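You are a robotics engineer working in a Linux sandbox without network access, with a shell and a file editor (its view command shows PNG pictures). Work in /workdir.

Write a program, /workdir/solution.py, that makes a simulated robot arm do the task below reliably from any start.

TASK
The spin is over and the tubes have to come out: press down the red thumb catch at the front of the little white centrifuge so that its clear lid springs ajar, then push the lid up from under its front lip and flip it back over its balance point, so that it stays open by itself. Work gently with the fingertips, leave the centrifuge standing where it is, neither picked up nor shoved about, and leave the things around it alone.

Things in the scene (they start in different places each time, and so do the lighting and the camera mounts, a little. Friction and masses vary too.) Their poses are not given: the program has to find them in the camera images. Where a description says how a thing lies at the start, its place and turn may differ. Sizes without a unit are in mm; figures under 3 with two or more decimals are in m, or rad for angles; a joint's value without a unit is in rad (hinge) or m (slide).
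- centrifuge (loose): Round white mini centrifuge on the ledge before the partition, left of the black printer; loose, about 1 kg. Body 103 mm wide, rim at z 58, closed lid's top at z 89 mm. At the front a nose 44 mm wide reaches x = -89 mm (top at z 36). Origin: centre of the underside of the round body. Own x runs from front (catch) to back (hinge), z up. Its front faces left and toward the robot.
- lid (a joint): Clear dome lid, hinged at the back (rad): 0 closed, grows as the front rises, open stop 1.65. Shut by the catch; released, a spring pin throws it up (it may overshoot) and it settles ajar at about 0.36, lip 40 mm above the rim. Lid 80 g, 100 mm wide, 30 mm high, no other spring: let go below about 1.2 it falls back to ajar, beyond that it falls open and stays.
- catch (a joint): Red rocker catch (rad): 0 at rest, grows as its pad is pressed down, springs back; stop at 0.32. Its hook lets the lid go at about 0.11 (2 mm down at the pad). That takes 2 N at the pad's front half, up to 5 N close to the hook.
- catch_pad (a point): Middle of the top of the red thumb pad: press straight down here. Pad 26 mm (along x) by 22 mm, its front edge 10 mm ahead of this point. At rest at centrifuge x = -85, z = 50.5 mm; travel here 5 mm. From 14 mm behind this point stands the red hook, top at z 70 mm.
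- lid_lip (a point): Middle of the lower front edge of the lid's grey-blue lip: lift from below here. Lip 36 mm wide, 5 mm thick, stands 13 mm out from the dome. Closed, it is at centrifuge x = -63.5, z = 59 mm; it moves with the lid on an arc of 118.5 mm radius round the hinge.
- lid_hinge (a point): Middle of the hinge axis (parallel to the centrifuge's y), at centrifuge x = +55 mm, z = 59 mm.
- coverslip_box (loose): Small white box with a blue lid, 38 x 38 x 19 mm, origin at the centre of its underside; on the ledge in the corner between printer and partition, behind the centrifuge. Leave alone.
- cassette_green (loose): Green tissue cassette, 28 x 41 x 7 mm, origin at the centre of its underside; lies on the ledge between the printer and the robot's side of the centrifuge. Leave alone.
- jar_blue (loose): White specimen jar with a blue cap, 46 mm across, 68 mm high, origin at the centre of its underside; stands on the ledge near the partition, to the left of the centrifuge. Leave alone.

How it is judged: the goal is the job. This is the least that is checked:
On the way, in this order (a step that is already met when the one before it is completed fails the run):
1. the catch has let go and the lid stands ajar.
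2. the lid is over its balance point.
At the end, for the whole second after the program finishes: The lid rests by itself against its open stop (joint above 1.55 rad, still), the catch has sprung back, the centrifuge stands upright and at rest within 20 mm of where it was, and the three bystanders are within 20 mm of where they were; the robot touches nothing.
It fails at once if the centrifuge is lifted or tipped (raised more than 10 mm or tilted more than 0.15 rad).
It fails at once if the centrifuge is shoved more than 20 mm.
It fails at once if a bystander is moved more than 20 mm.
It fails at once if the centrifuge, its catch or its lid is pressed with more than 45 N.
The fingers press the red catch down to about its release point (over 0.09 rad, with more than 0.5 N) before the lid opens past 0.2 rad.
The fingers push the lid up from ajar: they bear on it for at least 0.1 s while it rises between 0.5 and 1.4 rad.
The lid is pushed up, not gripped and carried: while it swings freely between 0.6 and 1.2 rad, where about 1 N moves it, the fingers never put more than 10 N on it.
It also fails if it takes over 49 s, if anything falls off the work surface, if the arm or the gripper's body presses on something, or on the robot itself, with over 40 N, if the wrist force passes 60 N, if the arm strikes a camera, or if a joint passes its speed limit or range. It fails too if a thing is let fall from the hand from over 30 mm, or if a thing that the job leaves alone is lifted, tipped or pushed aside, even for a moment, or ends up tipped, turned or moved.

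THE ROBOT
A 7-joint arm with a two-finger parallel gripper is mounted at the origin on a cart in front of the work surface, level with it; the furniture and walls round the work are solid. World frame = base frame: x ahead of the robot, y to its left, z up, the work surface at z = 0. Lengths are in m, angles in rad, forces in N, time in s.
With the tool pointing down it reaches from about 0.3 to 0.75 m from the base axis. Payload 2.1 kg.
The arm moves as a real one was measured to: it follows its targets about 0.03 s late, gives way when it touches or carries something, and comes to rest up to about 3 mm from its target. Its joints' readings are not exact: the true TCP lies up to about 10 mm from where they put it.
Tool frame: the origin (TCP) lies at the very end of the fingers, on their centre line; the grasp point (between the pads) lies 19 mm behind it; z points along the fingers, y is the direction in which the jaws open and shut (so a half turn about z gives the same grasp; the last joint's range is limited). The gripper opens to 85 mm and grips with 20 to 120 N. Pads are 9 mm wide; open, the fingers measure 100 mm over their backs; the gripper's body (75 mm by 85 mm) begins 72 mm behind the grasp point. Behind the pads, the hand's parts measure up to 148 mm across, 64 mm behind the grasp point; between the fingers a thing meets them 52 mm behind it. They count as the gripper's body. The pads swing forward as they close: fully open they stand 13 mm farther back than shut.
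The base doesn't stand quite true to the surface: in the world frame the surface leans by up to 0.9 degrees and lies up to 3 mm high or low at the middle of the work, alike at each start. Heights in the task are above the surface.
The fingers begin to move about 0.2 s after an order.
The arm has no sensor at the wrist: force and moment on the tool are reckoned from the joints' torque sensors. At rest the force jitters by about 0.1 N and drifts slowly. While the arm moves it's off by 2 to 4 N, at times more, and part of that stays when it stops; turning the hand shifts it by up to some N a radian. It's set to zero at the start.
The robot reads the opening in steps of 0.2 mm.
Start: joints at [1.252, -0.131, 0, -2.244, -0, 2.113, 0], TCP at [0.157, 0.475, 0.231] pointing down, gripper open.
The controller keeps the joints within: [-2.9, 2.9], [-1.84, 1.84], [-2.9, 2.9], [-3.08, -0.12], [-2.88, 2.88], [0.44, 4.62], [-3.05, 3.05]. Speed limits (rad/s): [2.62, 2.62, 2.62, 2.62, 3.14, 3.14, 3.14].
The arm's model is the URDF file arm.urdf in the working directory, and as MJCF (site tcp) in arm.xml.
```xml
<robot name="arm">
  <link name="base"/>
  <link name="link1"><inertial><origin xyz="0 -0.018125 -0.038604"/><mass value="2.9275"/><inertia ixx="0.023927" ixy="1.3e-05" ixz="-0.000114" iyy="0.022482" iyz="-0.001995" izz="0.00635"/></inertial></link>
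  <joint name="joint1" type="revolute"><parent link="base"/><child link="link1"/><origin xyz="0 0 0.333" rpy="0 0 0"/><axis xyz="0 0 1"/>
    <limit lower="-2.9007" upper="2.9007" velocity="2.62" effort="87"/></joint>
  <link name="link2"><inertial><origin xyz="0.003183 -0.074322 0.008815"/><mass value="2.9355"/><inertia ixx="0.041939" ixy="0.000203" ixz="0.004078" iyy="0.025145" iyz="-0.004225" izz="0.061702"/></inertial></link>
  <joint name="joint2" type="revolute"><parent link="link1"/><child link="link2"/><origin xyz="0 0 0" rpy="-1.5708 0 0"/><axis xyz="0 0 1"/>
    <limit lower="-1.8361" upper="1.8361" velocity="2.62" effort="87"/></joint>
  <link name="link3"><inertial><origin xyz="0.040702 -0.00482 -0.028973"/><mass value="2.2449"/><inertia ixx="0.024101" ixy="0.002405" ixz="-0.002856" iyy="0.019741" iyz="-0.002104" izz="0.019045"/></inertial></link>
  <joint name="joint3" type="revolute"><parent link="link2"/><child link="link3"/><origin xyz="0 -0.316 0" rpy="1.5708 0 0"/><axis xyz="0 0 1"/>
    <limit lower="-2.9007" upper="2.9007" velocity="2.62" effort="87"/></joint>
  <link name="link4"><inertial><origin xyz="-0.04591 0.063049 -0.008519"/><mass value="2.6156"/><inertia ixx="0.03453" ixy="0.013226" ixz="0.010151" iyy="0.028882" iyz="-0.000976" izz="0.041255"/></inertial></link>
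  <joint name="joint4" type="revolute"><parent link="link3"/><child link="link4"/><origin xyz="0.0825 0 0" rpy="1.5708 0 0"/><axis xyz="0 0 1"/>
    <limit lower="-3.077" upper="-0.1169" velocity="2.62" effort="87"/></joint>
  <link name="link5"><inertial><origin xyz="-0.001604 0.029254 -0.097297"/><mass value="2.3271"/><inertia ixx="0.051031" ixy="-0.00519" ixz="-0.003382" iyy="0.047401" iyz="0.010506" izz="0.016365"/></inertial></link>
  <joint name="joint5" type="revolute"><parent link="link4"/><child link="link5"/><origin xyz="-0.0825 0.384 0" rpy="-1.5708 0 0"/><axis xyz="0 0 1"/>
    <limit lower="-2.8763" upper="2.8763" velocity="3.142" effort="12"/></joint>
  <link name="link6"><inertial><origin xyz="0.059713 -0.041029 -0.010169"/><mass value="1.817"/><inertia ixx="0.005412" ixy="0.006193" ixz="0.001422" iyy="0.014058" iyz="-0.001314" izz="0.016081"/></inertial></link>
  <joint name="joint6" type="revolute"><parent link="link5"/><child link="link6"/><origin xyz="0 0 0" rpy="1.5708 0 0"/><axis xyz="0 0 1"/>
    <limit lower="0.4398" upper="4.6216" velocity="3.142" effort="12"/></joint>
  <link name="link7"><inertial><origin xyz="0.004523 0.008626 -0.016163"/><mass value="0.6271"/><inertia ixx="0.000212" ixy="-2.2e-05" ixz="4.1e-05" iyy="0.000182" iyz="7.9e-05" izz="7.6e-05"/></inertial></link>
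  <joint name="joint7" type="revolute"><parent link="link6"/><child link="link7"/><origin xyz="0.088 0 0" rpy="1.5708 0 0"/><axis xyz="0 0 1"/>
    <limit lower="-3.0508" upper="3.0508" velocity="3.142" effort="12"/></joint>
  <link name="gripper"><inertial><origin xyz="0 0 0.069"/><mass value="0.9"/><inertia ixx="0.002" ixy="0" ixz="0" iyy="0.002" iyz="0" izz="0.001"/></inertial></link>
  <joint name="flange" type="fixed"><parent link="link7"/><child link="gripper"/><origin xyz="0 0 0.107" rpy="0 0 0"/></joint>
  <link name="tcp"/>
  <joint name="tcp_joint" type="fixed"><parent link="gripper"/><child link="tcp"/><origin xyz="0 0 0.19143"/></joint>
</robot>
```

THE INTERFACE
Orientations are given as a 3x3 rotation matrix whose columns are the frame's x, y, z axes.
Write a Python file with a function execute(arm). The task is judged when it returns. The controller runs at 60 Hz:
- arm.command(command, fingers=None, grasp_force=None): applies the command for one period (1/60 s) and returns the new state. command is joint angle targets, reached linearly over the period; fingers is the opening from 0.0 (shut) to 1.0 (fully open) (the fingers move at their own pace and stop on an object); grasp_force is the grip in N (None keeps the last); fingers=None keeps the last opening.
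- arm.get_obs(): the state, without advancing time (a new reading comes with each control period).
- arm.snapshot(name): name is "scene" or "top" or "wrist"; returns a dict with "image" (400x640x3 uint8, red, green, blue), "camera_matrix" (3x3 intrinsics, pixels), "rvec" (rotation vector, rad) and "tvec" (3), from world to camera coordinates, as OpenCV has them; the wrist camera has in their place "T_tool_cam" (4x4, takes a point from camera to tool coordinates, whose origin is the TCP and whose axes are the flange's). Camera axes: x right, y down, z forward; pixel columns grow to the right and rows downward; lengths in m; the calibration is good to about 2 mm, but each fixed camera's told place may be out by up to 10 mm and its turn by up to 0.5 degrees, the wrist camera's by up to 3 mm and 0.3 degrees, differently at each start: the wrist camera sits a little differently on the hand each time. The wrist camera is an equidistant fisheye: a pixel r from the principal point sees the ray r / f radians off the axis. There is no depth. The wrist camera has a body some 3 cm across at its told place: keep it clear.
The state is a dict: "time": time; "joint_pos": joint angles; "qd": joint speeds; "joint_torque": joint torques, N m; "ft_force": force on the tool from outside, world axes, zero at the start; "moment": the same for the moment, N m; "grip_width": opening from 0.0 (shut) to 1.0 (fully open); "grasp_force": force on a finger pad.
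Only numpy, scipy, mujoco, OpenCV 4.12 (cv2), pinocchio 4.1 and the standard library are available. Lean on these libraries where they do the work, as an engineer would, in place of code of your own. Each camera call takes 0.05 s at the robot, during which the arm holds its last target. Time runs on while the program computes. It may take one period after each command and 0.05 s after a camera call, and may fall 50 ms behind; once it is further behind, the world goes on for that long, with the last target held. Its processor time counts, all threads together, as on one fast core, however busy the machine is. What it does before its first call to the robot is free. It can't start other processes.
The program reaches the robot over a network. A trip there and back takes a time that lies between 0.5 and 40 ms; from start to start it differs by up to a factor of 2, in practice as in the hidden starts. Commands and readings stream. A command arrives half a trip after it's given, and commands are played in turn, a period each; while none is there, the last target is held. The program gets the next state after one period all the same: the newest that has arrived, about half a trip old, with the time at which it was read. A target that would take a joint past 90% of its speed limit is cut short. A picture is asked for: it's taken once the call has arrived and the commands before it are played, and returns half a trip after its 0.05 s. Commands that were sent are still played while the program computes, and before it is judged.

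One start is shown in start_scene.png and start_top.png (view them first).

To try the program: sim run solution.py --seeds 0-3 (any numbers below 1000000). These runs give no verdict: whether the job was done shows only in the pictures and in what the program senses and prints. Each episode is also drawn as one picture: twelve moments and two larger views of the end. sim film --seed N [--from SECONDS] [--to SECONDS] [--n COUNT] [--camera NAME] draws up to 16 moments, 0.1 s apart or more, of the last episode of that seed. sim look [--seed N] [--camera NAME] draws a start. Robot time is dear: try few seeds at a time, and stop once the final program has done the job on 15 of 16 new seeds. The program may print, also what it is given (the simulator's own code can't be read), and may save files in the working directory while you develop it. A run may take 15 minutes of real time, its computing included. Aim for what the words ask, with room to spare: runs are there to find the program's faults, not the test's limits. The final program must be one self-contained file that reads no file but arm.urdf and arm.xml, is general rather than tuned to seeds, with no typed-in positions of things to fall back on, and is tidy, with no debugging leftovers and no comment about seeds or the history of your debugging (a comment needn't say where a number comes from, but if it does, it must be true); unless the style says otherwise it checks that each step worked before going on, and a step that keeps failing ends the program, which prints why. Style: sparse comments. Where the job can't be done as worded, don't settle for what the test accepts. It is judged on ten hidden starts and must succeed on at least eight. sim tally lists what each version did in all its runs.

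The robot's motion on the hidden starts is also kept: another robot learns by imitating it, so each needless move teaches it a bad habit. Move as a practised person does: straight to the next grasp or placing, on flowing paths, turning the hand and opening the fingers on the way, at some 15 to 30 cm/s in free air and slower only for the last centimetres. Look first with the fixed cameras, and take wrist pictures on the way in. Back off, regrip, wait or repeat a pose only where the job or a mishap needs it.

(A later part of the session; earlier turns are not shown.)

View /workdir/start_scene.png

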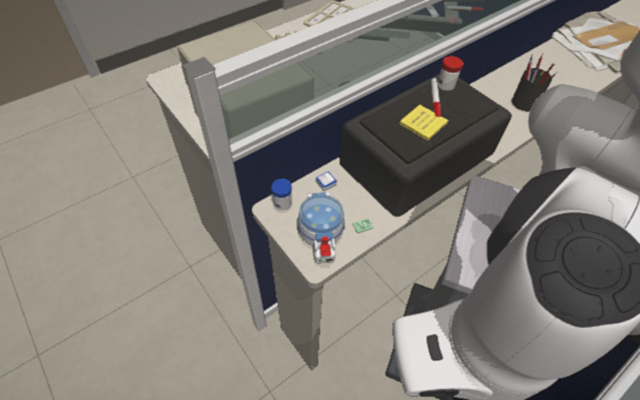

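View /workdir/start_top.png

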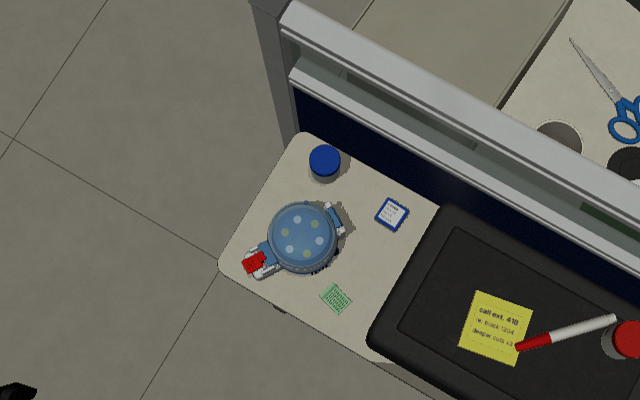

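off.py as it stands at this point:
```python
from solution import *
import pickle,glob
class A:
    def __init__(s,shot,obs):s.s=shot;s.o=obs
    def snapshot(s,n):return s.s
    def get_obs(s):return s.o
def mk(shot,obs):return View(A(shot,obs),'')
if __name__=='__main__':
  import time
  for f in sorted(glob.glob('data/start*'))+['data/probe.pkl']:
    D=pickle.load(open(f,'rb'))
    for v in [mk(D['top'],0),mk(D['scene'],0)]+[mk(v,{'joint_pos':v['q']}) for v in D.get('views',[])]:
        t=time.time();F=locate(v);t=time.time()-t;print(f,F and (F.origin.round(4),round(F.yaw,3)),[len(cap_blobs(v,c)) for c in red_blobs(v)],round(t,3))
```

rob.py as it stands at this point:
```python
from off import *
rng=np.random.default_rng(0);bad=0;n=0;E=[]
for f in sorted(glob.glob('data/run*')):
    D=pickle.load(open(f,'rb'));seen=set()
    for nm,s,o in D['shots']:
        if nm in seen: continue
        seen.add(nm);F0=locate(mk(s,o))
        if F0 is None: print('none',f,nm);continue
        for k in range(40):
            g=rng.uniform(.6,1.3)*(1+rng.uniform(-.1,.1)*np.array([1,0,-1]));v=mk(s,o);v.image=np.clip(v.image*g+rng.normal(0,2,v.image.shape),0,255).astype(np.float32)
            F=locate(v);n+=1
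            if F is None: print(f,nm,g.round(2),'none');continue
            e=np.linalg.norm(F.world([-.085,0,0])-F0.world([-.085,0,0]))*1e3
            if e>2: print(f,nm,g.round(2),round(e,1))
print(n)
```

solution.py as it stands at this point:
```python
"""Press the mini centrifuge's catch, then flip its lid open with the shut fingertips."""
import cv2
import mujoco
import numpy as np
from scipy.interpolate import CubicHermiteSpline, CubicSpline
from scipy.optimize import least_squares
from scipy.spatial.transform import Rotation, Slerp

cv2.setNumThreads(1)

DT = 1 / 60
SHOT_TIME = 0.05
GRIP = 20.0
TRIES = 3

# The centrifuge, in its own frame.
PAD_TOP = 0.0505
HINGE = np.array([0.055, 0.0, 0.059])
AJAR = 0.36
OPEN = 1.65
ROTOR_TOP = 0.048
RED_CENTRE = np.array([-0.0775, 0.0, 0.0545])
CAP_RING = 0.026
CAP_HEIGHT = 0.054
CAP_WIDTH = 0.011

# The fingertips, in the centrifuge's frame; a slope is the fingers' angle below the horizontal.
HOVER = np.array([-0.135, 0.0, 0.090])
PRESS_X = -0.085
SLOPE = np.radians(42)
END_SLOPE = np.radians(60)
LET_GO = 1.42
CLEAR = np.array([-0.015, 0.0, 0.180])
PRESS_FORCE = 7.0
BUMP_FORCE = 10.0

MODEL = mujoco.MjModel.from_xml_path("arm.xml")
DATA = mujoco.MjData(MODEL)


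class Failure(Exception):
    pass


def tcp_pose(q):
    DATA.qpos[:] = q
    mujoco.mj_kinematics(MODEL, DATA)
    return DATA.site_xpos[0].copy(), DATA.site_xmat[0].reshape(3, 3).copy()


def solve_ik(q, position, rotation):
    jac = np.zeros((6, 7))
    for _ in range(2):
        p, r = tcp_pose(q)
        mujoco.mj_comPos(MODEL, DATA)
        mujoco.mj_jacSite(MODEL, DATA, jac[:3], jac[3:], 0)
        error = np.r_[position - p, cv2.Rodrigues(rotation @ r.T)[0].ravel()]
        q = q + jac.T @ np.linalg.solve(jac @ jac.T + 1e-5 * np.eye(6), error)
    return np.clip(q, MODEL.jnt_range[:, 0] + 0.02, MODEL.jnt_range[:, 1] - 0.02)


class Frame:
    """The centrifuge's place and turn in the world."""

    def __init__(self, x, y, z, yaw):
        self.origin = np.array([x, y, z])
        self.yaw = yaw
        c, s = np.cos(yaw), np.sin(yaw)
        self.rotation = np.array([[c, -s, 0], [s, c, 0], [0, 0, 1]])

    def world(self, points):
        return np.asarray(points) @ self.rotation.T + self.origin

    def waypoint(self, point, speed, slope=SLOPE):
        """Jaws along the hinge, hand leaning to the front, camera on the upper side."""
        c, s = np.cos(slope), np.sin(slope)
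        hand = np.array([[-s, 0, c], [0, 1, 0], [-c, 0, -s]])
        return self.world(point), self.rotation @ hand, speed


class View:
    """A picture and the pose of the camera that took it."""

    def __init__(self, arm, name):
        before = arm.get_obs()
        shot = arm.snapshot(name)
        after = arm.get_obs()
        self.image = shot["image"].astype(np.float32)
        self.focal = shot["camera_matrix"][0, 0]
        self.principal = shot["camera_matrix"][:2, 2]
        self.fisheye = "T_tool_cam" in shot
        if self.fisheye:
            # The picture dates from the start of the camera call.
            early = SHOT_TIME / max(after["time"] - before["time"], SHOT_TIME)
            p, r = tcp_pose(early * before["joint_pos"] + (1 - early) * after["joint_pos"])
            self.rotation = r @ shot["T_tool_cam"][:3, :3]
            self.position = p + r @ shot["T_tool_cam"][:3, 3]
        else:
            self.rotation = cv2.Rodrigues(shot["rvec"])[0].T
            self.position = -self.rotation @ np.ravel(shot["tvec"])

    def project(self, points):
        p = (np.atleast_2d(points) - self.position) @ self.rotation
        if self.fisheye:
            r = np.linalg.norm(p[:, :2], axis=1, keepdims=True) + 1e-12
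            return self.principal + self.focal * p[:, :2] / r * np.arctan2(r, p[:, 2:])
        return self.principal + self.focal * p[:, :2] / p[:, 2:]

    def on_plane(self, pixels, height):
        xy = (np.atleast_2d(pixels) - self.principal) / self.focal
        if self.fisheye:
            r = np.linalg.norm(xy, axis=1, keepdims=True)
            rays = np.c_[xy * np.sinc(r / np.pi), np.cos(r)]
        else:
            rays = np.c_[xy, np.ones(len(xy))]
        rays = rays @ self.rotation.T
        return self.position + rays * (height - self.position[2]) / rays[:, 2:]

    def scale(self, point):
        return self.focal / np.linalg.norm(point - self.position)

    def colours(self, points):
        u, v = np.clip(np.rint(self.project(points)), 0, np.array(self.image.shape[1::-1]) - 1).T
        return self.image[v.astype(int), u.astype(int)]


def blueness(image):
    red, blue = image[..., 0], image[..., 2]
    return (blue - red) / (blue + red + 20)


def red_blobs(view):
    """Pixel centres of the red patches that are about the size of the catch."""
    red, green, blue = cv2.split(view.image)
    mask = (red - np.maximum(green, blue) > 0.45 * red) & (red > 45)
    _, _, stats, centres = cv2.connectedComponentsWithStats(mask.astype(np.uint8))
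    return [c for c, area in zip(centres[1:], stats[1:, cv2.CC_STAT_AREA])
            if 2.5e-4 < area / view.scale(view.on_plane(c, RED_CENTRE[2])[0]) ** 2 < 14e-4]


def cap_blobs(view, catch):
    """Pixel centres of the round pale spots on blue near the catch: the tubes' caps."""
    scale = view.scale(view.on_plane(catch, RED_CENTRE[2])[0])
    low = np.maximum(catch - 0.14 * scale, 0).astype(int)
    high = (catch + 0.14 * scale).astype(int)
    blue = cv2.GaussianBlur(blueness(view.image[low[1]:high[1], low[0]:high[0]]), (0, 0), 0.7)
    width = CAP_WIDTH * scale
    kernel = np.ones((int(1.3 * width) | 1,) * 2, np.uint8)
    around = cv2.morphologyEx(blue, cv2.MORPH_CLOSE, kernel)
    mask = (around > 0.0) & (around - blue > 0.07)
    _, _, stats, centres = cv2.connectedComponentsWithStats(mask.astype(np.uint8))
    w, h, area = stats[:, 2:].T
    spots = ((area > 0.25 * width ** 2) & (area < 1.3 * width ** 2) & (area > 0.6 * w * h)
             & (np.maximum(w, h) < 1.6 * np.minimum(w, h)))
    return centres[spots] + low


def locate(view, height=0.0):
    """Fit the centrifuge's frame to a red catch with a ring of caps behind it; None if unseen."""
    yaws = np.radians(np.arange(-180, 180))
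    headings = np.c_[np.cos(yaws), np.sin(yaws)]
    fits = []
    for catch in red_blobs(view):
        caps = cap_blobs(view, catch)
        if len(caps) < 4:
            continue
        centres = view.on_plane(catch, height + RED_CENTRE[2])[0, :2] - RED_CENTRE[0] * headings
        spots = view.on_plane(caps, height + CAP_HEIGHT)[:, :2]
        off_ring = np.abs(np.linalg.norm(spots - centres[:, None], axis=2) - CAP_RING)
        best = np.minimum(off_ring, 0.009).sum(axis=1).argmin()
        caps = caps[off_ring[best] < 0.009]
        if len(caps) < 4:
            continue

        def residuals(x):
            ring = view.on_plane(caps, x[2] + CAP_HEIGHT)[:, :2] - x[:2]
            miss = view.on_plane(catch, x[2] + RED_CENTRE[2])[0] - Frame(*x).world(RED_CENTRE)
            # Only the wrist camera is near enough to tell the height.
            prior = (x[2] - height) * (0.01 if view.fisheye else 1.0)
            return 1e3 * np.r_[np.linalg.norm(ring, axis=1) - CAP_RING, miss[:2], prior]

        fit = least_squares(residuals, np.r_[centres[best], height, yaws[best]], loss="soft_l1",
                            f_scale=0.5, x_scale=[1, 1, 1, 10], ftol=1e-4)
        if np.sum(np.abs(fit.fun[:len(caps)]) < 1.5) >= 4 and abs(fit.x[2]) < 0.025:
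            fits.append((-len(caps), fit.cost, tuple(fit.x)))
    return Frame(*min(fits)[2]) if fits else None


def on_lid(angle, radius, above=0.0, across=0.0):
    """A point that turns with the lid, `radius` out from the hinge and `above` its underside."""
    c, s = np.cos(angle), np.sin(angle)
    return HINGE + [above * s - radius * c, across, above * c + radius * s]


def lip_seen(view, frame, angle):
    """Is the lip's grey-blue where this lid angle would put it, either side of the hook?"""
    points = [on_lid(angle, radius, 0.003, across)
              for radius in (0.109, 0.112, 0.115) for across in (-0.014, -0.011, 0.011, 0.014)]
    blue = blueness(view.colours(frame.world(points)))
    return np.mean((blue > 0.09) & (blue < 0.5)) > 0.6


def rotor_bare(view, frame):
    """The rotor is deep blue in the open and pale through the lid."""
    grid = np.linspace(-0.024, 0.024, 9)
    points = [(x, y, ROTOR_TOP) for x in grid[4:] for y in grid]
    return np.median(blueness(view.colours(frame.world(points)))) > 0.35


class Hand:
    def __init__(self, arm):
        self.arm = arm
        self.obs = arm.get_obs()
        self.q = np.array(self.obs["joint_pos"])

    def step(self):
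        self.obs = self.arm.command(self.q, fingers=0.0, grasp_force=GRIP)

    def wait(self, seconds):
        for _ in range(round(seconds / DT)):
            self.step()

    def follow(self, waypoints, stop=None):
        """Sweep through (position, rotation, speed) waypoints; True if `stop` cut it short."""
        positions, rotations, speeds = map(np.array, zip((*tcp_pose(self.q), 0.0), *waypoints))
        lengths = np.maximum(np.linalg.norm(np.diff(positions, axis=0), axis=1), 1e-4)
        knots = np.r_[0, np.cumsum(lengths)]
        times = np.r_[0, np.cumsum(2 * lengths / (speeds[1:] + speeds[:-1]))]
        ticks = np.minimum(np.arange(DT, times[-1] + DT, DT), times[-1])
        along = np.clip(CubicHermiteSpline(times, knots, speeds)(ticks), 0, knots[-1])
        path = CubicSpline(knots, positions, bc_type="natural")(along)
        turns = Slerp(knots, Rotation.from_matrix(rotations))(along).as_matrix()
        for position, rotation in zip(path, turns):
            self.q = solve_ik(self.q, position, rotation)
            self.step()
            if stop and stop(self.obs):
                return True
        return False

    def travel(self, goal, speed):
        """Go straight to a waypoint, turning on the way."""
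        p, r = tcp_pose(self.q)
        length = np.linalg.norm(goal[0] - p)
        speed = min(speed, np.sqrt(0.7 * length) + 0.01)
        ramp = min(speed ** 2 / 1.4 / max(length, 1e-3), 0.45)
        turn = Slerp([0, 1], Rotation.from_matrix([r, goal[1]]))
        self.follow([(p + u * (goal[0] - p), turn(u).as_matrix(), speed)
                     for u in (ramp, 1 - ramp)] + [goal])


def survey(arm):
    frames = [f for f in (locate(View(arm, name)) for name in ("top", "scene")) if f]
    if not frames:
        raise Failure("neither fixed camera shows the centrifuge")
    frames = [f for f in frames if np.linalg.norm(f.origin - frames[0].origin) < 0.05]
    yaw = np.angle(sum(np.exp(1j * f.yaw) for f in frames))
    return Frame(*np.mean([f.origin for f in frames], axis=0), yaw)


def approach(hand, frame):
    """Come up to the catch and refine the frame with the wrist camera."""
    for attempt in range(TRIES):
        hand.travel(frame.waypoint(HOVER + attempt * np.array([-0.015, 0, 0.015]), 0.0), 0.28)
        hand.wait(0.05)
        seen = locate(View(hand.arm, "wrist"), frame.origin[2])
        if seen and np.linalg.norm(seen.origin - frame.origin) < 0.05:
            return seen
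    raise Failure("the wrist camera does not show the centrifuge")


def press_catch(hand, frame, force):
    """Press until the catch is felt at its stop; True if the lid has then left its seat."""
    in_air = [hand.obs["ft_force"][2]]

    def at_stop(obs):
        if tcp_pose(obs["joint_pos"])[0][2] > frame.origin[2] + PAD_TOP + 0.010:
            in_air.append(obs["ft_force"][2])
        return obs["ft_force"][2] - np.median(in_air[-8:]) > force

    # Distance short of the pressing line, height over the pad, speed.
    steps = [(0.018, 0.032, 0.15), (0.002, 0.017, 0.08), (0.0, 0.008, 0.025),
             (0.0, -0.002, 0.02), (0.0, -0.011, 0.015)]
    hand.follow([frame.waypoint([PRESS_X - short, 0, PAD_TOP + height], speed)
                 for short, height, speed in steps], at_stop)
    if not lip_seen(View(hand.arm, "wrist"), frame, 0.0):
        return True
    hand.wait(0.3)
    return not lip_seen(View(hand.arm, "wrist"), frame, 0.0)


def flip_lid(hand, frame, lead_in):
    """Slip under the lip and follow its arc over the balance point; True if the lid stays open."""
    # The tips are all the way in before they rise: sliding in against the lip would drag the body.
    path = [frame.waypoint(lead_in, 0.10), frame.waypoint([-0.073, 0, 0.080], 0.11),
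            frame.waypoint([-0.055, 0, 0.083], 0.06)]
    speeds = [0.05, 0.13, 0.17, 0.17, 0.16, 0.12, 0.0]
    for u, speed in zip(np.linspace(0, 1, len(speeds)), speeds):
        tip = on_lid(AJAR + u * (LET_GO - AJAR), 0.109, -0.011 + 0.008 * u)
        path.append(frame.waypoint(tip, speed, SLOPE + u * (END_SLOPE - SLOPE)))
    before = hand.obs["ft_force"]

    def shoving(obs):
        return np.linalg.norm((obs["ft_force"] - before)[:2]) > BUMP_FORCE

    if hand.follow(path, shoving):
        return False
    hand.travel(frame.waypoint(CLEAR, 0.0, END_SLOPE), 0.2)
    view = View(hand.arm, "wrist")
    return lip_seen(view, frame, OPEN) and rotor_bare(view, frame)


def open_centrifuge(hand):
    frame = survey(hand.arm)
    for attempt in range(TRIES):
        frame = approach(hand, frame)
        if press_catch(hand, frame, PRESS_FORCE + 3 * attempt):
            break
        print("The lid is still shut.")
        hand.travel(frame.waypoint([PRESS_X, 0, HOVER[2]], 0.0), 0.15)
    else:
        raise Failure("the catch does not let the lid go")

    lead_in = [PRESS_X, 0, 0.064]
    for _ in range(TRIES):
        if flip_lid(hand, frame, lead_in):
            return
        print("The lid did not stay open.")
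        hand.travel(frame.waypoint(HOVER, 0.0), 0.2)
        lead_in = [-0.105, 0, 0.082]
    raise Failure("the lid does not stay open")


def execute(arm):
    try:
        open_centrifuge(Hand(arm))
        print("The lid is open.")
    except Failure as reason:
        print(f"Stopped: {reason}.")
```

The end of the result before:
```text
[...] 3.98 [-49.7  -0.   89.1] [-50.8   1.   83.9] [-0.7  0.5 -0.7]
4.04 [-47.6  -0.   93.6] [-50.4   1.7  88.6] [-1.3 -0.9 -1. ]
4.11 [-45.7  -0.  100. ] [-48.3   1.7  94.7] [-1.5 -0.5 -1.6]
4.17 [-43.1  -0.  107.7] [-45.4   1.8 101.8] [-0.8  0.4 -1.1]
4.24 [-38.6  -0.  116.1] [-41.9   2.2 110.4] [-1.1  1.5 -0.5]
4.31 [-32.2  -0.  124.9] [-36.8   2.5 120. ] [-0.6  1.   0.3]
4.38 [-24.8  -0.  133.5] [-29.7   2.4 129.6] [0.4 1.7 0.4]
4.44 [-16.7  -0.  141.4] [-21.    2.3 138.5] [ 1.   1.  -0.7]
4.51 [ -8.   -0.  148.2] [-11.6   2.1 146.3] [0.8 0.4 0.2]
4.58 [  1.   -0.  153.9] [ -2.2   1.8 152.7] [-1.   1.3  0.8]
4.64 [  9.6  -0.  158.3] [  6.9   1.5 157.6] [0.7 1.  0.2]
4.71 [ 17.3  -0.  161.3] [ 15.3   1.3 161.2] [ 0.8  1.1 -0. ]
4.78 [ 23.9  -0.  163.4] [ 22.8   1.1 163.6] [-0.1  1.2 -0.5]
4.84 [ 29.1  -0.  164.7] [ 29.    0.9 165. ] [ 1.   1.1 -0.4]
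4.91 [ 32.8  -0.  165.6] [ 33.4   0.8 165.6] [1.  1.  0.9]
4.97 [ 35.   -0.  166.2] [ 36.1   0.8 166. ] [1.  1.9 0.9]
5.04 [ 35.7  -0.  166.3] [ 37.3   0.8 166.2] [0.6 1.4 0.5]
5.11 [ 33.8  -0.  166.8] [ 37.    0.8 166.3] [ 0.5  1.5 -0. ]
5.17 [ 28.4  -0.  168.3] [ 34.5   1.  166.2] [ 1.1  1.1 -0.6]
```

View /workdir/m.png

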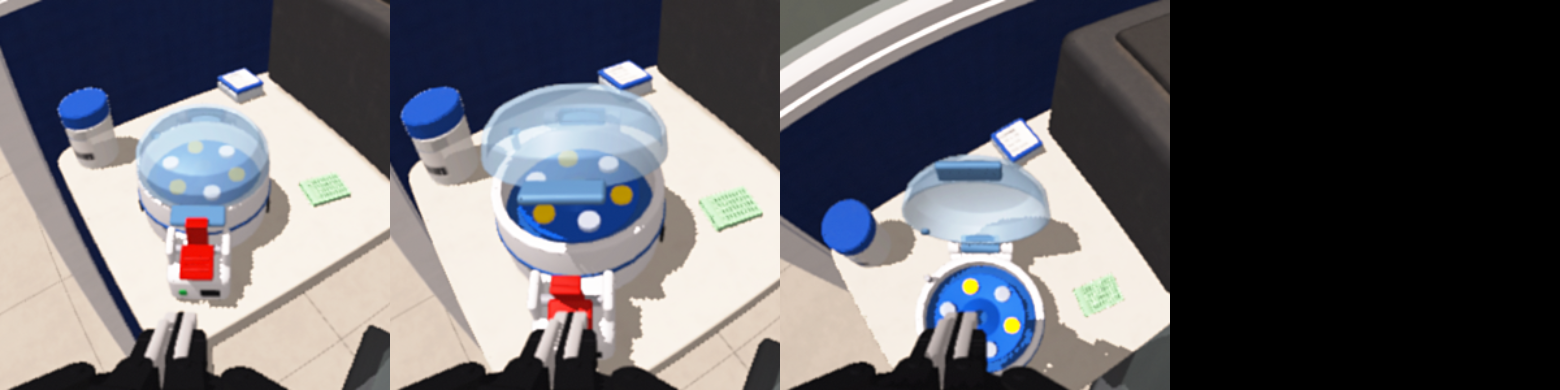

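```bash
cd /workdir; sim tally | tail -3; python3 - <<'E'
from off import *
import solution
np.set_printoptions(precision=2,suppress=True)
A_=0.3+np.arange(6)*np.pi/3;C=np.c_[CAP_RING*np.cos(A_),CAP_RING*np.sin(A_),np.full(6,CAP_HEIGHT)]
R=[]
for f in ['data/run_219888562.pkl','data/run_220080018.pkl']:
    D=pickle.load(open(f,'rb'));s,o=[(s,o) for n,s,o in D['shots'] if n=='wrist'][0];v=mk(s,o);R.append(v)
    F=Frame(0.4403,0.1557,-0.0053,-1.1122)
    c=max(red_blobs(v),key=lambda c:len(cap_blobs(v,c)));print((v.on_plane(c,F.origin[2]+.0545)-F.origin)@F.rotation*1e3)
    P=(v.on_plane(cap_blobs(v,c),F.origin[2]+CAP_HEIGHT)-F.origin)@F.rotation
    print(np.array([P[np.linalg.norm(P-x,axis=1).argmin()]-x for x in C])[:,:2].T*1e3)
for rc in [(-.0775,.0545),(-.078,.0555),(-.0785,.0565),(-.077,.0545),(-.077,.0555),(-.0775,.056)]:
    solution.RED_CENTRE[[0,2]]=rc;print(rc,[((locate(v).origin-F.origin)@F.rotation*1e3) for v in R])
E
```

```text
version 9, shift.py: 1 runs, on seeds 102; peak wrist force 7 N, highest fall 0 mm, largest shift of a thing to be left alone 3 mm
version 10, dev.py: 1 runs, on seeds 102; peak wrist force 9 N, highest fall 0 mm, largest shift of a thing to be left alone 0 mm
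The program as it stands hasn't run.
[[-77.51   0.19  54.5 ]]
[[ 0.72 -0.15 -0.62 -0.39 -1.14 -0.64]
 [ 0.62 -0.03 -0.03  0.23  0.21  0.32]]
[[-76.98   0.14  54.5 ]]
[[-0.88 -0.33 -0.52 -0.52 -1.05 -0.76]
 [ 0.04 -0.5  -0.06  0.13 -0.    0.5 ]]
(-0.0775, 0.0545) [array([-0.16,  0.21, -0.05]), array([ 2.09,  0.18, -2.76])]
(-0.078, 0.0555) [array([-0.16,  0.21, -0.05]), array([ 1.84,  0.16, -2.52])]
(-0.0785, 0.0565) [array([-0.17,  0.21, -0.04]), array([ 1.58,  0.13, -2.29])]
(-0.077, 0.0545) [array([-0.99,  0.12,  0.92]), array([ 1.28,  0.1 , -2.01])]
(-0.077, 0.0555) [array([-1.87,  0.03,  1.98]), array([ 0.19, -0.01, -1.01])]
(-0.0775, 0.056) [array([-1.43,  0.08,  1.45]), array([ 0.47,  0.02, -1.26])]
```

```bash
cd /workdir; python3 - <<'E'
s=open('solution.py').read()
s=s.replace("[-0.0775, 0.0, 0.0545]","[-0.077, 0.0, 0.056]")
s=s.replace("PRESS_X = -0.085\n","PRESS_X = -0.085\nPRESSED_Z = 0.049\n")
s=s.replace("PAD_TOP + 0.010:","PAD_TOP + 0.011:").replace("(0.002, 0.017, 0.08), (0.0, 0.008, 0.025)","(0.002, 0.018, 0.08), (0.0, 0.009, 0.028)")
s=s.replace('''    lead_in = [PRESS_X, 0, 0.064]
''','''    # The catch's stop tells the height better than the camera does.
    height = tcp_pose(hand.obs["joint_pos"])[0][2] - frame.origin[2]
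    frame.origin[2] += np.clip(height - PRESSED_Z, -0.005, 0.005)
    lead_in = [PRESS_X, 0, 0.064]
''')
open('solution.py','w').write(s)
E
cat solution.py tail.py > dev.py; sim run dev.py --seeds 300-303 | grep -v -e drawn -e printed; python3 stats.py 4; sim tally | tail -2; mkdir -p old; for f in $(ls data/run* | head -n -5); do mv $f old/; done; python3 rob.py
```

View /workdir/m.png

```text
seed 300: ran (7.29 s)
  peaks (forces smoothed over 0.04 s; joint_speed as a share of its limit): {'wrist_N': 5.79, 'joint_speed': 0.24}
    The lid is open.
    data/run_220127522.pkl [[0.4594, 0.1048, 0.0, -1.2443], [0.4617, 0.1121, -0.0001, -1.2567], [0.4629, 0.1065, -0.0038, -1.2635]]
seed 301: ran (16.44 s)
  peaks (forces smoothed over 0.04 s; joint_speed as a share of its limit): {'wrist_N': 2.47, 'joint_speed': 0.37}
    The lid did not stay open.
    The lid did not stay open.
    The lid did not stay open.
    Stopped: the lid does not stay open.
    data/run_220138073.pkl [[0.4525, 0.1378, 0.0, -0.6595], [0.4555, 0.1565, -0.0, -0.6713], [0.4489, 0.1553, 0.0045, -0.6861]]
seed 302: ran (7.17 s)
  peaks (forces smoothed over 0.04 s; joint_speed as a share of its limit): {'wrist_N': 6.87, 'joint_speed': 0.28}
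    The lid is open.
    data/run_220126843.pkl [[0.4791, 0.1137, 0.0, -0.9244], [0.4622, 0.1258, -0.0, -0.9486], [0.4673, 0.1192, -0.0054, -0.9486]]
seed 303: ran (7.48 s)
  peaks (forces smoothed over 0.04 s; joint_speed as a share of its limit): {'wrist_N': 9.97, 'joint_speed': 0.24}
    The lid is open.
    data/run_220132025.pkl [[0.4674, 0.1244, 0.0, -1.135], [0.4583, 0.1193, 0.0001, -1.1431], [0.4581, 0.1252, -0.0012, -1.1493]]
4 run
220126843 yaw -0.95 coarse [1. 3. 5.] low [-85.7  -0.8  48.1] dF 7.9 caps 6 shut 0.19/1.00 -0.09/0.08 open 0.18/1.00 rotor 0.12 0.44 T 5.8
220127522 yaw -1.26 coarse [-3. -2.  4.] low [-85.6  -0.7  47.5] dF 5.5 caps 6 shut 0.19/1.00 -0.05/0.08 open 0.23/1.00 rotor 0.18 0.45 T 5.9
220132025 yaw -1.15 coarse [5. 3. 1.] low [-85.8  -1.   44.7] dF 5.9 caps 8 shut 0.29/1.00 -0.01/0.08 open 0.31/1.00 rotor 0.18 0.65 T 6.1
220138073 yaw -0.69 coarse [ 9. -3. -4.] low [-85.5  -1.   39.3] dF 6.0 caps 6 shut 0.02/0.17 -0.00/0.33 open 0.01/0.00 rotor 0.12 0.12 T 15.1
version 11, dev.py: 4 runs, on seeds 300-303; peak wrist force 10 N, highest fall 0 mm, largest shift of a thing to be left alone 1 mm
The program as it stands hasn't run.
data/run_220080018.pkl wrist [1.11 1.2  1.3 ] 2.0
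data/run_220080018.pkl wrist [1.2  1.22 1.24] 2.2
data/run_220080018.pkl wrist [1.37 1.28 1.19] none
data/run_220080018.pkl wrist [1.07 1.12 1.16] 2.0
data/run_220080018.pkl wrist [1.36 1.24 1.12] 2.1
data/run_220080018.pkl wrist [1.13 1.2  1.26] none
data/run_220080018.pkl wrist [1.14 1.12 1.11] 2.1
data/run_220127522.pkl wrist [0.98 1.07 1.15] 8.0
data/run_220127522.pkl wrist [0.55 0.61 0.67] 6.0
data/run_220127522.pkl wrist [1.02 1.13 1.24] none
data/run_220127522.pkl wrist [0.69 0.77 0.84] 5.9
data/run_220127522.pkl wrist [0.7  0.76 0.81] 2.3
data/run_220127522.pkl wrist [0.8  0.86 0.92] 2.0
data/run_220127522.pkl wrist [1.14 1.25 1.37] 10.3
data/run_220127522.pkl wrist [0.92 1.01 1.11] 6.7
data/run_220132025.pkl wrist [1.2  1.27 1.34] 2.4
data/run_220132025.pkl wrist [1.13 1.22 1.3 ] 2.0
data/run_220132025.pkl wrist [1.12 1.17 1.22] 2.1
data/run_220132025.pkl wrist [1.19 1.29 1.39] 3.2
data/run_220132025.pkl wrist [1.06 1.13 1.19] 2.0
data/run_220138073.pkl wrist [1.24 1.2  1.16] none
data/run_220138073.pkl wrist [1.3  1.26 1.22] none
data/run_220138073.pkl wrist [1.35 1.26 1.16] none
data/run_220138073.pkl wrist [1.14 1.06 0.98] none
data/run_220138073.pkl wrist [0.88 0.96 1.05] none
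data/run_220138073.pkl wrist [1.36 1.25 1.15] none
data/run_220138073.pkl wrist [1.14 1.22 1.3 ] none
data/run_220138073.pkl wrist [0.97 1.04 1.11] none
data/run_220138073.pkl wrist [1.23 1.16 1.09] 7.7
data/run_220138073.pkl wrist [1.4  1.28 1.17] none
data/run_220138073.pkl wrist [1.13 1.08 1.02] none
data/run_220138073.pkl wrist [1.06 1.09 1.13] 2.3
data/run_220138073.pkl wrist [1.16 1.07 0.99] none
data/run_220138073.pkl wrist [1.29 1.23 1.17] none
data/run_220138073.pkl wrist [1.19 1.14 1.1 ] none
data/run_220138073.pkl wrist [1.2  1.14 1.09] none
600
```

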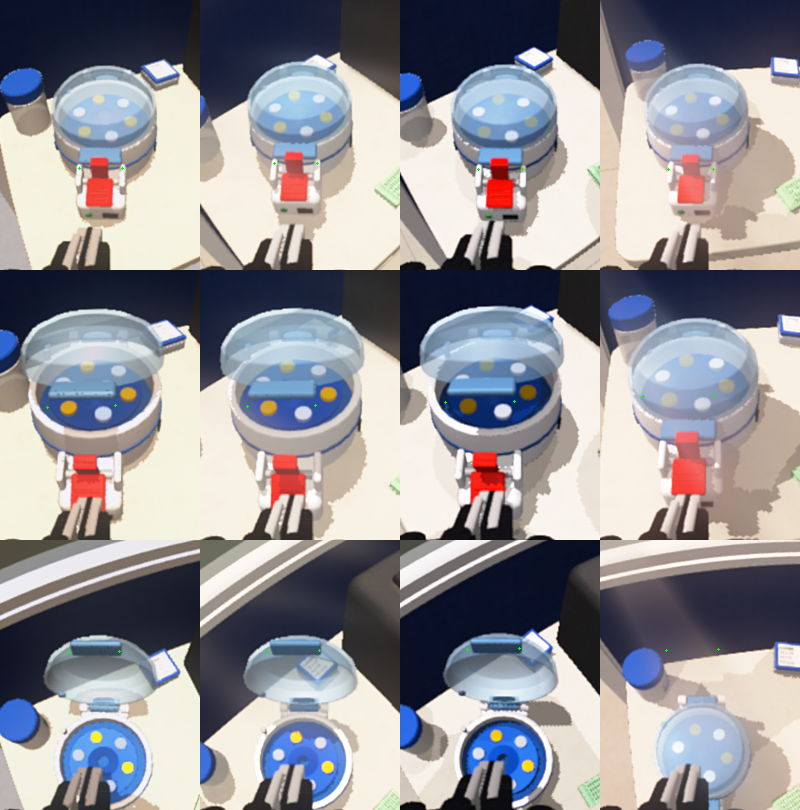

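```bash
cd /workdir; mv old/* data/; python3 - <<'E'
s=open('solution.py').read()
a=s.index("def red_blobs");b=s.index("def cap_blobs")
s=s[:a]+'''def red_blobs(view):
    """Pixel centres of the red patches that are about the size of the catch."""
    red, green, blue = cv2.split(view.image)
    redness = (red - np.maximum(green, blue)) / (red + 20)
    count, labels, stats, _ = cv2.connectedComponentsWithStats((redness > 0.2).astype(np.uint8))
    centres = []
    for label in range(1, count):
        u, v, w, h, area = stats[label]
        if area < 40:
            continue
        # Glare pales the red, so each patch is cut at half its own strength.
        patch = redness[v:v + h, u:u + w] * (labels[v:v + h, u:u + w] == label)
        pixels = np.argwhere(patch > 0.5 * np.median(patch[patch > 0]))[:, ::-1] + (u, v)
        centre = pixels.mean(axis=0)
        if 2.5e-4 < len(pixels) / view.scale(view.on_plane(centre, RED_CENTRE[2])[0]) ** 2 < 14e-4:
            centres.append(centre)
    return centres


'''+s[b:]
s=s.replace("[-0.077, 0.0, 0.056]","[-0.0775, 0.0, 0.0545]")
open('solution.py','w').write(s)
E
cat > vis.py <<'E'
from off import *
np.set_printoptions(precision=1,suppress=True,linewidth=200)
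out=[]
for f in sorted(glob.glob('data/run*')):
    D=pickle.load(open(f,'rb'));s,o=[(s,o) for n,s,o in D['shots'] if n=='wrist'][0];v=mk(s,o);F=locate(v)
    r,g,b=cv2.split(v.image);rd=(r-np.maximum(g,b))/(r+20)
    zl=min(tcp_pose(o['joint_pos'])[0][2] for q,o in D['log'])
    print(f[-10:-4],F and F.origin*1e3,F and 'stop %.1f'%((zl-F.origin[2])*1e3),[len(cap_blobs(v,c)) for c in red_blobs(v)],np.percentile(rd[rd>.2],[10,50,90])*100)
    im=v.image[...,::-1].astype(np.uint8).copy();im=cv2.resize(im[70:240,220:360],None,fx=2,fy=2)
    for c in red_blobs(v):
        for p in [c,*cap_blobs(v,c)]:cv2.circle(im,tuple(np.int32((p-(220,70))*2+1)),2,(0,0,0),-1)
    out.append(im)
out+=[out[0]*0]*(-len(out)%6);cv2.imwrite('m.png',np.vstack([np.hstack(out[i:i+6]) for i in range(0,len(out),6)]))
E
python3 vis.py
```

View /workdir/m.png

```text
604748 [449.6 115.7  -5.3] stop 48.6 [10] [58.5 87.  89.1]
695510 [443.4 122.2  -4.1] stop 47.0 [0, 1, 8] [48.  84.5 88.1]
696219 [463.4 111.   -6.4] stop 49.5 [0, 7] [35.4 72.1 75.5]
696501 [454.5 154.6  -7. ] stop 50.3 [6] [41.3 86.6 91.6]
698163 [478.7 120.4  -5.5] stop 50.3 [7] [52.2 76.3 79.6]
707485 [463.6 106.7  -3.9] stop 48.6 [6] [56.6 84.4 88.8]
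807232 [452.5 168.8  -3.2] stop 46.6 [0, 6] [40.3 82.6 87.4]
848939 [452.9 116.5  -5.1] stop 47.8 [0, 7] [42.2 67.4 77.8]
849033 [446.2 121.1  -4.8] stop 47.4 [6] [51.8 85.3 88.5]
851106 [440.4 155.9  -5.4] stop 49.6 [7] [41.1 82.6 86.5]
852065 [448.5 130.7  -5.1] stop 48.4 [7] [48.  71.5 73.9]
888562 [440.4 155.9  -5.4] stop 49.3 [7] [41.1 82.6 86.5]
080018 [441.4 153.9  -8.1] stop 53.2 [2, 8] [36.  82.1 87.3]
126843 [469.2 117.7  -8. ] stop 50.6 [1, 1, 1, 3, 7] [37.5 66.3 75.3]
127522 [464.4 104.4  -6.3] stop 50.0 [0, 6] [37.6 58.2 62.9]
132025 [459.2 123.6  -3.3] stop 46.7 [0, 8] [38.5 83.7 88.4]
138073 [459.7 149.1  -7.2] stop 51.0 [6] [33.  51.3 70.1]
```

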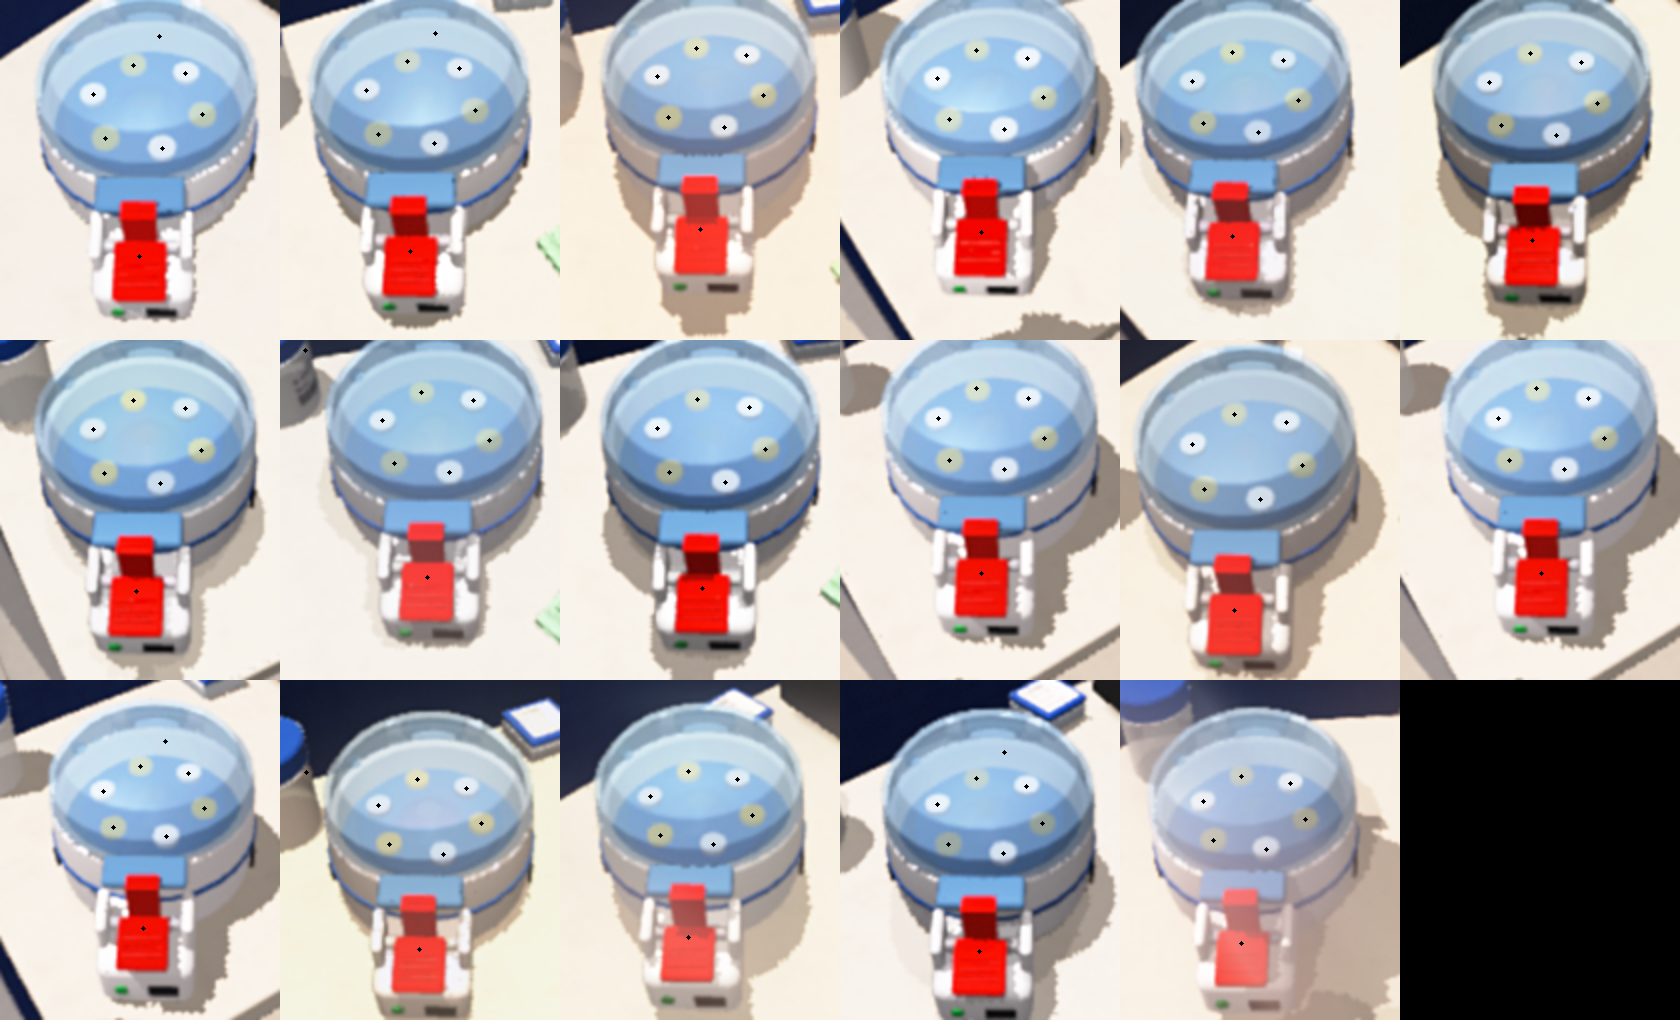

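```bash
cd /workdir; python3 - <<'E'
s=open('solution.py').read()
a=s.index("def on_lid");b=s.index("class Hand")
s=s[:a]+'''def on_lid(angle, radius, above):
    """A point that turns with the lid, `radius` out from the hinge and `above` its underside."""
    c, s = np.cos(angle), np.sin(angle)
    return HINGE + [above * s - radius * c, 0.0, above * c + radius * s]


def rotor_blue(view, frame):
    grid = np.linspace(-0.032, 0.032, 17)
    points = [(x, y, ROTOR_TOP) for x in grid for y in grid if np.hypot(x, y) <= 0.032]
    return blueness(view.colours(frame.world(points)))


def bare_share(view, frame, pale):
    """The share of the rotor that shows a deeper blue than it did through the shut lid."""
    return np.mean(rotor_blue(view, frame) > 1.3 * pale + 0.07)


'''+s[b:]
s=s.replace("OPEN = 1.65\n","").replace("[-0.135, 0.0, 0.090]","[-0.132, 0.0, 0.090]").replace("SLOPE = np.radians(42)","LOOK_SLOPE = np.radians(51)\nSLOPE = np.radians(43)")
s=s[:s.index("def approach")]+'''def approach(hand, frame):
    """Come up to the catch; return the refined frame and the rotor's blue through the lid."""
    for attempt in range(TRIES):
        hover = HOVER + attempt * np.array([-0.012, 0, 0.020])
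        hand.travel(frame.waypoint(hover, 0.0, LOOK_SLOPE), 0.28)
        hand.wait(0.05)
        view = View(hand.arm, "wrist")
        seen = locate(view, frame.origin[2])
        if seen and np.linalg.norm(seen.origin - frame.origin) < 0.05:
            return seen, np.median(rotor_blue(view, seen))
    raise Failure("the wrist camera does not show the centrifuge")


def press_catch(hand, frame, pale, force):
    """Press until the catch is felt at its stop; True if the lid has then sprung ajar."""
    in_air = [hand.obs["ft_force"][2]]

    def at_stop(obs):
        if tcp_pose(obs["joint_pos"])[0][2] > frame.origin[2] + PAD_TOP + 0.011:
            in_air.append(obs["ft_force"][2])
        return obs["ft_force"][2] - np.median(in_air[-8:]) > force

    def ajar():
        return bare_share(View(hand.arm, "wrist"), frame, pale) > 0.07

    path = [frame.waypoint([PRESS_X - 0.018, 0, PAD_TOP + 0.032], 0.13, (LOOK_SLOPE + SLOPE) / 2),
            frame.waypoint([PRESS_X - 0.002, 0, PAD_TOP + 0.018], 0.07, SLOPE + 0.02)]
    path += [frame.waypoint([PRESS_X, 0, PAD_TOP + height], speed)
             for height, speed in ((0.009, 0.028), (-0.002, 0.02), (-0.014, 0.015))]
    hand.follow(path, at_stop)
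    if ajar():
        return True
    hand.wait(0.3)
    return ajar()


def flip_lid(hand, frame, pale, lead_in):
    """Slip under the lip and follow its arc over the balance point; True if the lid stays open."""
    # The tips are all the way in before they rise: sliding in against the lip would drag the body.
    path = [frame.waypoint(lead_in, 0.10), frame.waypoint([-0.073, 0, 0.080], 0.11),
            frame.waypoint([-0.055, 0, 0.083], 0.06)]
    speeds = [0.05, 0.13, 0.17, 0.17, 0.16, 0.12, 0.0]
    for u, speed in zip(np.linspace(0, 1, len(speeds)), speeds):
        tip = on_lid(AJAR + u * (LET_GO - AJAR), 0.109, -0.011 + 0.008 * u)
        path.append(frame.waypoint(tip, speed, SLOPE + u * (END_SLOPE - SLOPE)))
    before = hand.obs["ft_force"]

    def shoving(obs):
        return np.linalg.norm((obs["ft_force"] - before)[:2]) > BUMP_FORCE

    if hand.follow(path, shoving):
        return False
    hand.travel(frame.waypoint(CLEAR, 0.0, END_SLOPE), 0.2)
    return bare_share(View(hand.arm, "wrist"), frame, pale) > 0.35


def open_centrifuge(hand):
    frame = survey(hand.arm)
    for attempt in range(TRIES):
        frame, pale = approach(hand, frame)
        if press_catch(hand, frame, pale, PRESS_FORCE + 3 * attempt):
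            break
        print("The lid is still shut.")
        hand.travel(frame.waypoint([PRESS_X, 0, HOVER[2]], 0.0), 0.15)
    else:
        raise Failure("the catch does not let the lid go")

    # The catch's stop tells the height better than the camera does.
    height = tcp_pose(hand.obs["joint_pos"])[0][2] - frame.origin[2]
    frame.origin[2] += np.clip(height - PRESSED_Z, -0.005, 0.005)
    lead_in = [PRESS_X, 0, 0.064]
    for _ in range(TRIES):
        if flip_lid(hand, frame, pale, lead_in):
            return
        print("The lid did not stay open.")
        hand.travel(frame.waypoint(HOVER, 0.0), 0.2)
        lead_in = [-0.105, 0, 0.082]
    raise Failure("the lid does not stay open")


'''+s[s.index("def execute"):]
open('solution.py','w').write(s)
E
cat > rob.py <<'E'
from off import *
np.set_printoptions(precision=2,suppress=True,linewidth=200)
rng=np.random.default_rng(0);n=0;bad=0
def aug(v,g,h,c):v.image=np.clip(v.image*g*(1-h)+h*c+rng.normal(0,1.5,v.image.shape),0,255).astype(np.float32);return v
for f in sorted(glob.glob('data/run*')):
    D=pickle.load(open(f,'rb'));W=[(s,o) for n_,s,o in D['shots'] if n_=='wrist'];F0=locate(mk(*W[0]))
    S=[];E=[]
    for k in range(21):
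        g=rng.uniform(.7,1.15)*(1+rng.uniform(-.06,.06)*np.array([1,0,-1]));h=rng.uniform(0,.3);c=np.array([255,rng.uniform(215,255),0]);c[2]=2*c[1]-255
        if k==0:g,h=1,0
        V=[aug(mk(*w),g,h,c) for w in W];F=locate(V[0]);E.append(np.nan if F is None else np.linalg.norm(F.world([-.085,0,0])-F0.world([-.085,0,0]))*1e3)
        p=np.median(rotor_blue(V[0],F0));S.append([bare_share(v,F0,p) for v in V[:2]+V[2:][-4:]])
    fx=[locate(aug(mk(s,o),rng.uniform(.6,1.2),rng.uniform(0,.2),230)) is not None for n_,s,o in D['shots'] if n_!='wrist' for k in range(10)]
    S=np.array(S);print(f[-10:-4],'none',np.isnan(E).sum(),'err',np.sort(np.nan_to_num(E))[-3:].round(1),'fixed %.2f'%np.mean(fx),'bare',S[0],'min',S.min(0),'max',S.max(0)[:2])
E
python3 rob.py
```

```text
604748 none 0 err [0.2 0.3 1.2] fixed 1.00 bare [0.   0.15 0.17 0.69 0.71 0.7 ] min [0.   0.12 0.05 0.6  0.6  0.6 ] max [0.   0.19]
695510 none 0 err [0.4 0.5 0.5] fixed 1.00 bare [0.   0.28 0.59] min [0.   0.12 0.56] max [0.   0.36]
696219 none 0 err [0.6 0.6 0.8] fixed 1.00 bare [0.   0.15 0.61] min [0.   0.02 0.58] max [0.   0.15]
696501 none 0 err [0.9 1.  1. ] fixed 1.00 bare [0.   0.17 0.62] min [0.   0.11 0.58] max [0.   0.34]
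698163 none 0 err [0.4 0.5 0.6] fixed 0.85 bare [0.   0.26 0.58] min [0.   0.14 0.55] max [0.01 0.39]
707485 none 0 err [0.4 0.5 0.5] fixed 0.85 bare [0.04 0.32 0.58] min [0.   0.15 0.57] max [0.04 0.47]
807232 none 0 err [0.3 0.4 0.5] fixed 0.80 bare [0.07 0.04 0.13 0.59 0.04 0.62] min [0.   0.   0.   0.15 0.01 0.61] max [0.16 0.14]
848939 none 0 err [0.8 0.8 2.4] fixed 1.00 bare [0.   0.18 0.59] min [0.   0.   0.55] max [0.  0.3]
849033 none 0 err [0.4 0.4 0.4] fixed 1.00 bare [0.01 0.18 0.61] min [0.   0.15 0.58] max [0.02 0.24]
851106 none 0 err [2.3 2.4 2.5] fixed 1.00 bare [0.   0.   0.26 0.17 0.54] min [0.   0.   0.22 0.12 0.51] max [0. 0.]
852065 none 0 err [0.3 0.3 0.5] fixed 0.65 bare [0.   0.12 0.64] min [0.  0.  0.6] max [0.   0.12]
888562 none 0 err [2.2 2.2 2.3] fixed 1.00 bare [0.   0.16 0.57] min [0.   0.12 0.55] max [0.01 0.32]
080018 none 0 err [0.9 1.1 2.3] fixed 1.00 bare [0.   0.28 0.49] min [0.   0.26 0.48] max [0.   0.31]
126843 none 1 err [0.9 1.1 1.5] fixed 0.60 bare [0.   0.36 0.61] min [0.   0.23 0.6 ] max [0.   0.37]
127522 none 0 err [1.1 1.3 1.4] fixed 1.00 bare [0.   0.27 0.56] min [0.   0.14 0.51] max [0.   0.27]
132025 none 0 err [1.2 1.2 2.4] fixed 1.00 bare [0.01 0.42 0.56] min [0.   0.13 0.51] max [0.01 0.42]
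138073 none 6 err [1.8 2.1 2.2] fixed 0.95 bare [0. 0. 0. 0. 0.] min [0. 0. 0. 0. 0.] max [0. 0.]
```

```bash
cd /workdir; python3 - <<'E'
s=open('solution.py').read()
a=s.index("def rotor_blue");b=s.index("class Hand")
s=s[:a]+'''def seat_blue(view, frame):
    """Blueness where the shut lid's lip lies, either side of the hook."""
    points = [on_lid(0.0, radius, 0.004) + [0, y, 0]
              for radius in (0.109, 0.112, 0.115) for y in (-0.014, -0.011, 0.011, 0.014)]
    return np.median(blueness(view.colours(frame.world(points))))


def rotor_blue(view, frame):
    """Blueness of the rotor, which is deep blue in the open and pale through the lid."""
    grid = np.linspace(-0.024, 0.024, 9)
    points = [(x, y, ROTOR_TOP) for x in grid[4:] for y in grid]
    return np.median(blueness(view.colours(frame.world(points))))


'''+s[b:]
s=s.replace("return the refined frame and the rotor's blue through the lid.","return the refined frame and the wrist view that gave it.").replace("return seen, np.median(rotor_blue(view, seen))","return seen, view")
s=s.replace("def press_catch(hand, frame, pale, force)","def press_catch(hand, frame, shut_view, force)")
s=s.replace('''return bare_share(View(hand.arm, "wrist"), frame, pale) > 0.07''','''return seat_blue(View(hand.arm, "wrist"), frame) < seat_blue(shut_view, frame) - 0.07''')
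s=s.replace('''    hand.follow(path, at_stop)
''','''    if not hand.follow(path, at_stop):
        return False
''')
s=s.replace("def flip_lid(hand, frame, pale, lead_in)","def flip_lid(hand, frame, shut_view, lead_in)").replace('''return bare_share(View(hand.arm, "wrist"), frame, pale) > 0.35''','''return rotor_blue(View(hand.arm, "wrist"), frame) > rotor_blue(shut_view, frame) + 0.12''')
s=s.replace('''    for attempt in range(TRIES):
        frame, pale = approach(hand, frame)
        if press_catch(hand, frame, pale, PRESS''','''    shut_view = None
    for attempt in range(TRIES):
        frame, view = approach(hand, frame)
        shut_view = shut_view or view
        if press_catch(hand, frame, shut_view, PRESS''').replace("flip_lid(hand, frame, pale,","flip_lid(hand, frame, shut_view,")
s=s.replace('print("The lid is still shut.")','print("The press did not free the lid.")')
open('solution.py','w').write(s)
r=open('rob.py').read()
r=r.replace("p=np.median(rotor_blue(V[0],F0));S.append([bare_share(v,F0,p) for v in V[:2]+V[2:][-4:]])","S.append([seat_blue(V[0],F0)-seat_blue(V[1],F0)]+[rotor_blue(v,F0)-rotor_blue(V[0],F0) for v in V[2:][-2:]])").replace("S.max(0)[:2]","S.max(0)")
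open('rob.py','w').write(r)
E
python3 rob.py; grep -n pale solution.py
```

```text
604748 none 0 err [0.2 0.3 1.2] fixed 1.00 bare [0.3  0.51 0.5 ] min [0.15 0.21 0.21] max [0.31 0.51 0.5 ]
695510 none 0 err [0.4 0.5 0.5] fixed 1.00 bare [0.3  0.35] min [0.18 0.19] max [0.3  0.35]
696219 none 0 err [0.6 0.6 0.8] fixed 1.00 bare [0.25 0.43] min [0.13 0.19] max [0.25 0.43]
696501 none 0 err [0.9 1.  1. ] fixed 1.00 bare [0.3  0.49] min [0.19 0.18] max [0.3  0.52]
698163 none 0 err [0.4 0.5 0.6] fixed 0.85 bare [0.29 0.4 ] min [0.19 0.23] max [0.29 0.41]
707485 none 0 err [0.4 0.5 0.5] fixed 0.85 bare [0.32 0.45] min [0.19 0.26] max [0.32 0.47]
807232 none 0 err [0.3 0.4 0.5] fixed 0.80 bare [0.02 0.05 0.46] min [0.   0.02 0.23] max [0.02 0.05 0.46]
848939 none 0 err [0.8 0.8 2.4] fixed 1.00 bare [0.26 0.31] min [0.15 0.16] max [0.26 0.31]
849033 none 0 err [0.4 0.4 0.4] fixed 1.00 bare [0.3  0.45] min [0.17 0.22] max [0.3  0.45]
851106 none 0 err [2.3 2.4 2.5] fixed 1.00 bare [-0.    0.04  0.44] min [-0.01  0.02  0.23] max [0.01 0.07 0.45]
852065 none 0 err [0.3 0.3 0.5] fixed 0.65 bare [0.27 0.34] min [0.16 0.19] max [0.27 0.34]
888562 none 0 err [2.2 2.2 2.3] fixed 1.00 bare [0.3  0.46] min [0.19 0.23] max [0.3  0.46]
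080018 none 0 err [0.9 1.1 2.3] fixed 1.00 bare [0.31 0.44] min [0.19 0.24] max [0.31 0.44]
126843 none 1 err [0.9 1.1 1.5] fixed 0.60 bare [0.28 0.32] min [0.16 0.18] max [0.28 0.32]
127522 none 0 err [1.1 1.3 1.4] fixed 1.00 bare [0.24 0.28] min [0.15 0.15] max [0.24 0.28]
132025 none 0 err [1.2 1.2 2.4] fixed 1.00 bare [0.3  0.49] min [0.18 0.25] max [0.3  0.49]
138073 none 6 err [1.8 2.1 2.2] fixed 0.95 bare [-0.04 -0.   -0.01] min [-0.04 -0.01 -0.01] max [-0.02  0.    0.  ]
143:        # Glare pales the red, so each patch is cut at half its own strength.
153:    """Pixel centres of the round pale spots on blue near the catch: the tubes' caps."""
214:    """Blueness of the rotor, which is deep blue in the open and pale through the lid."""
```

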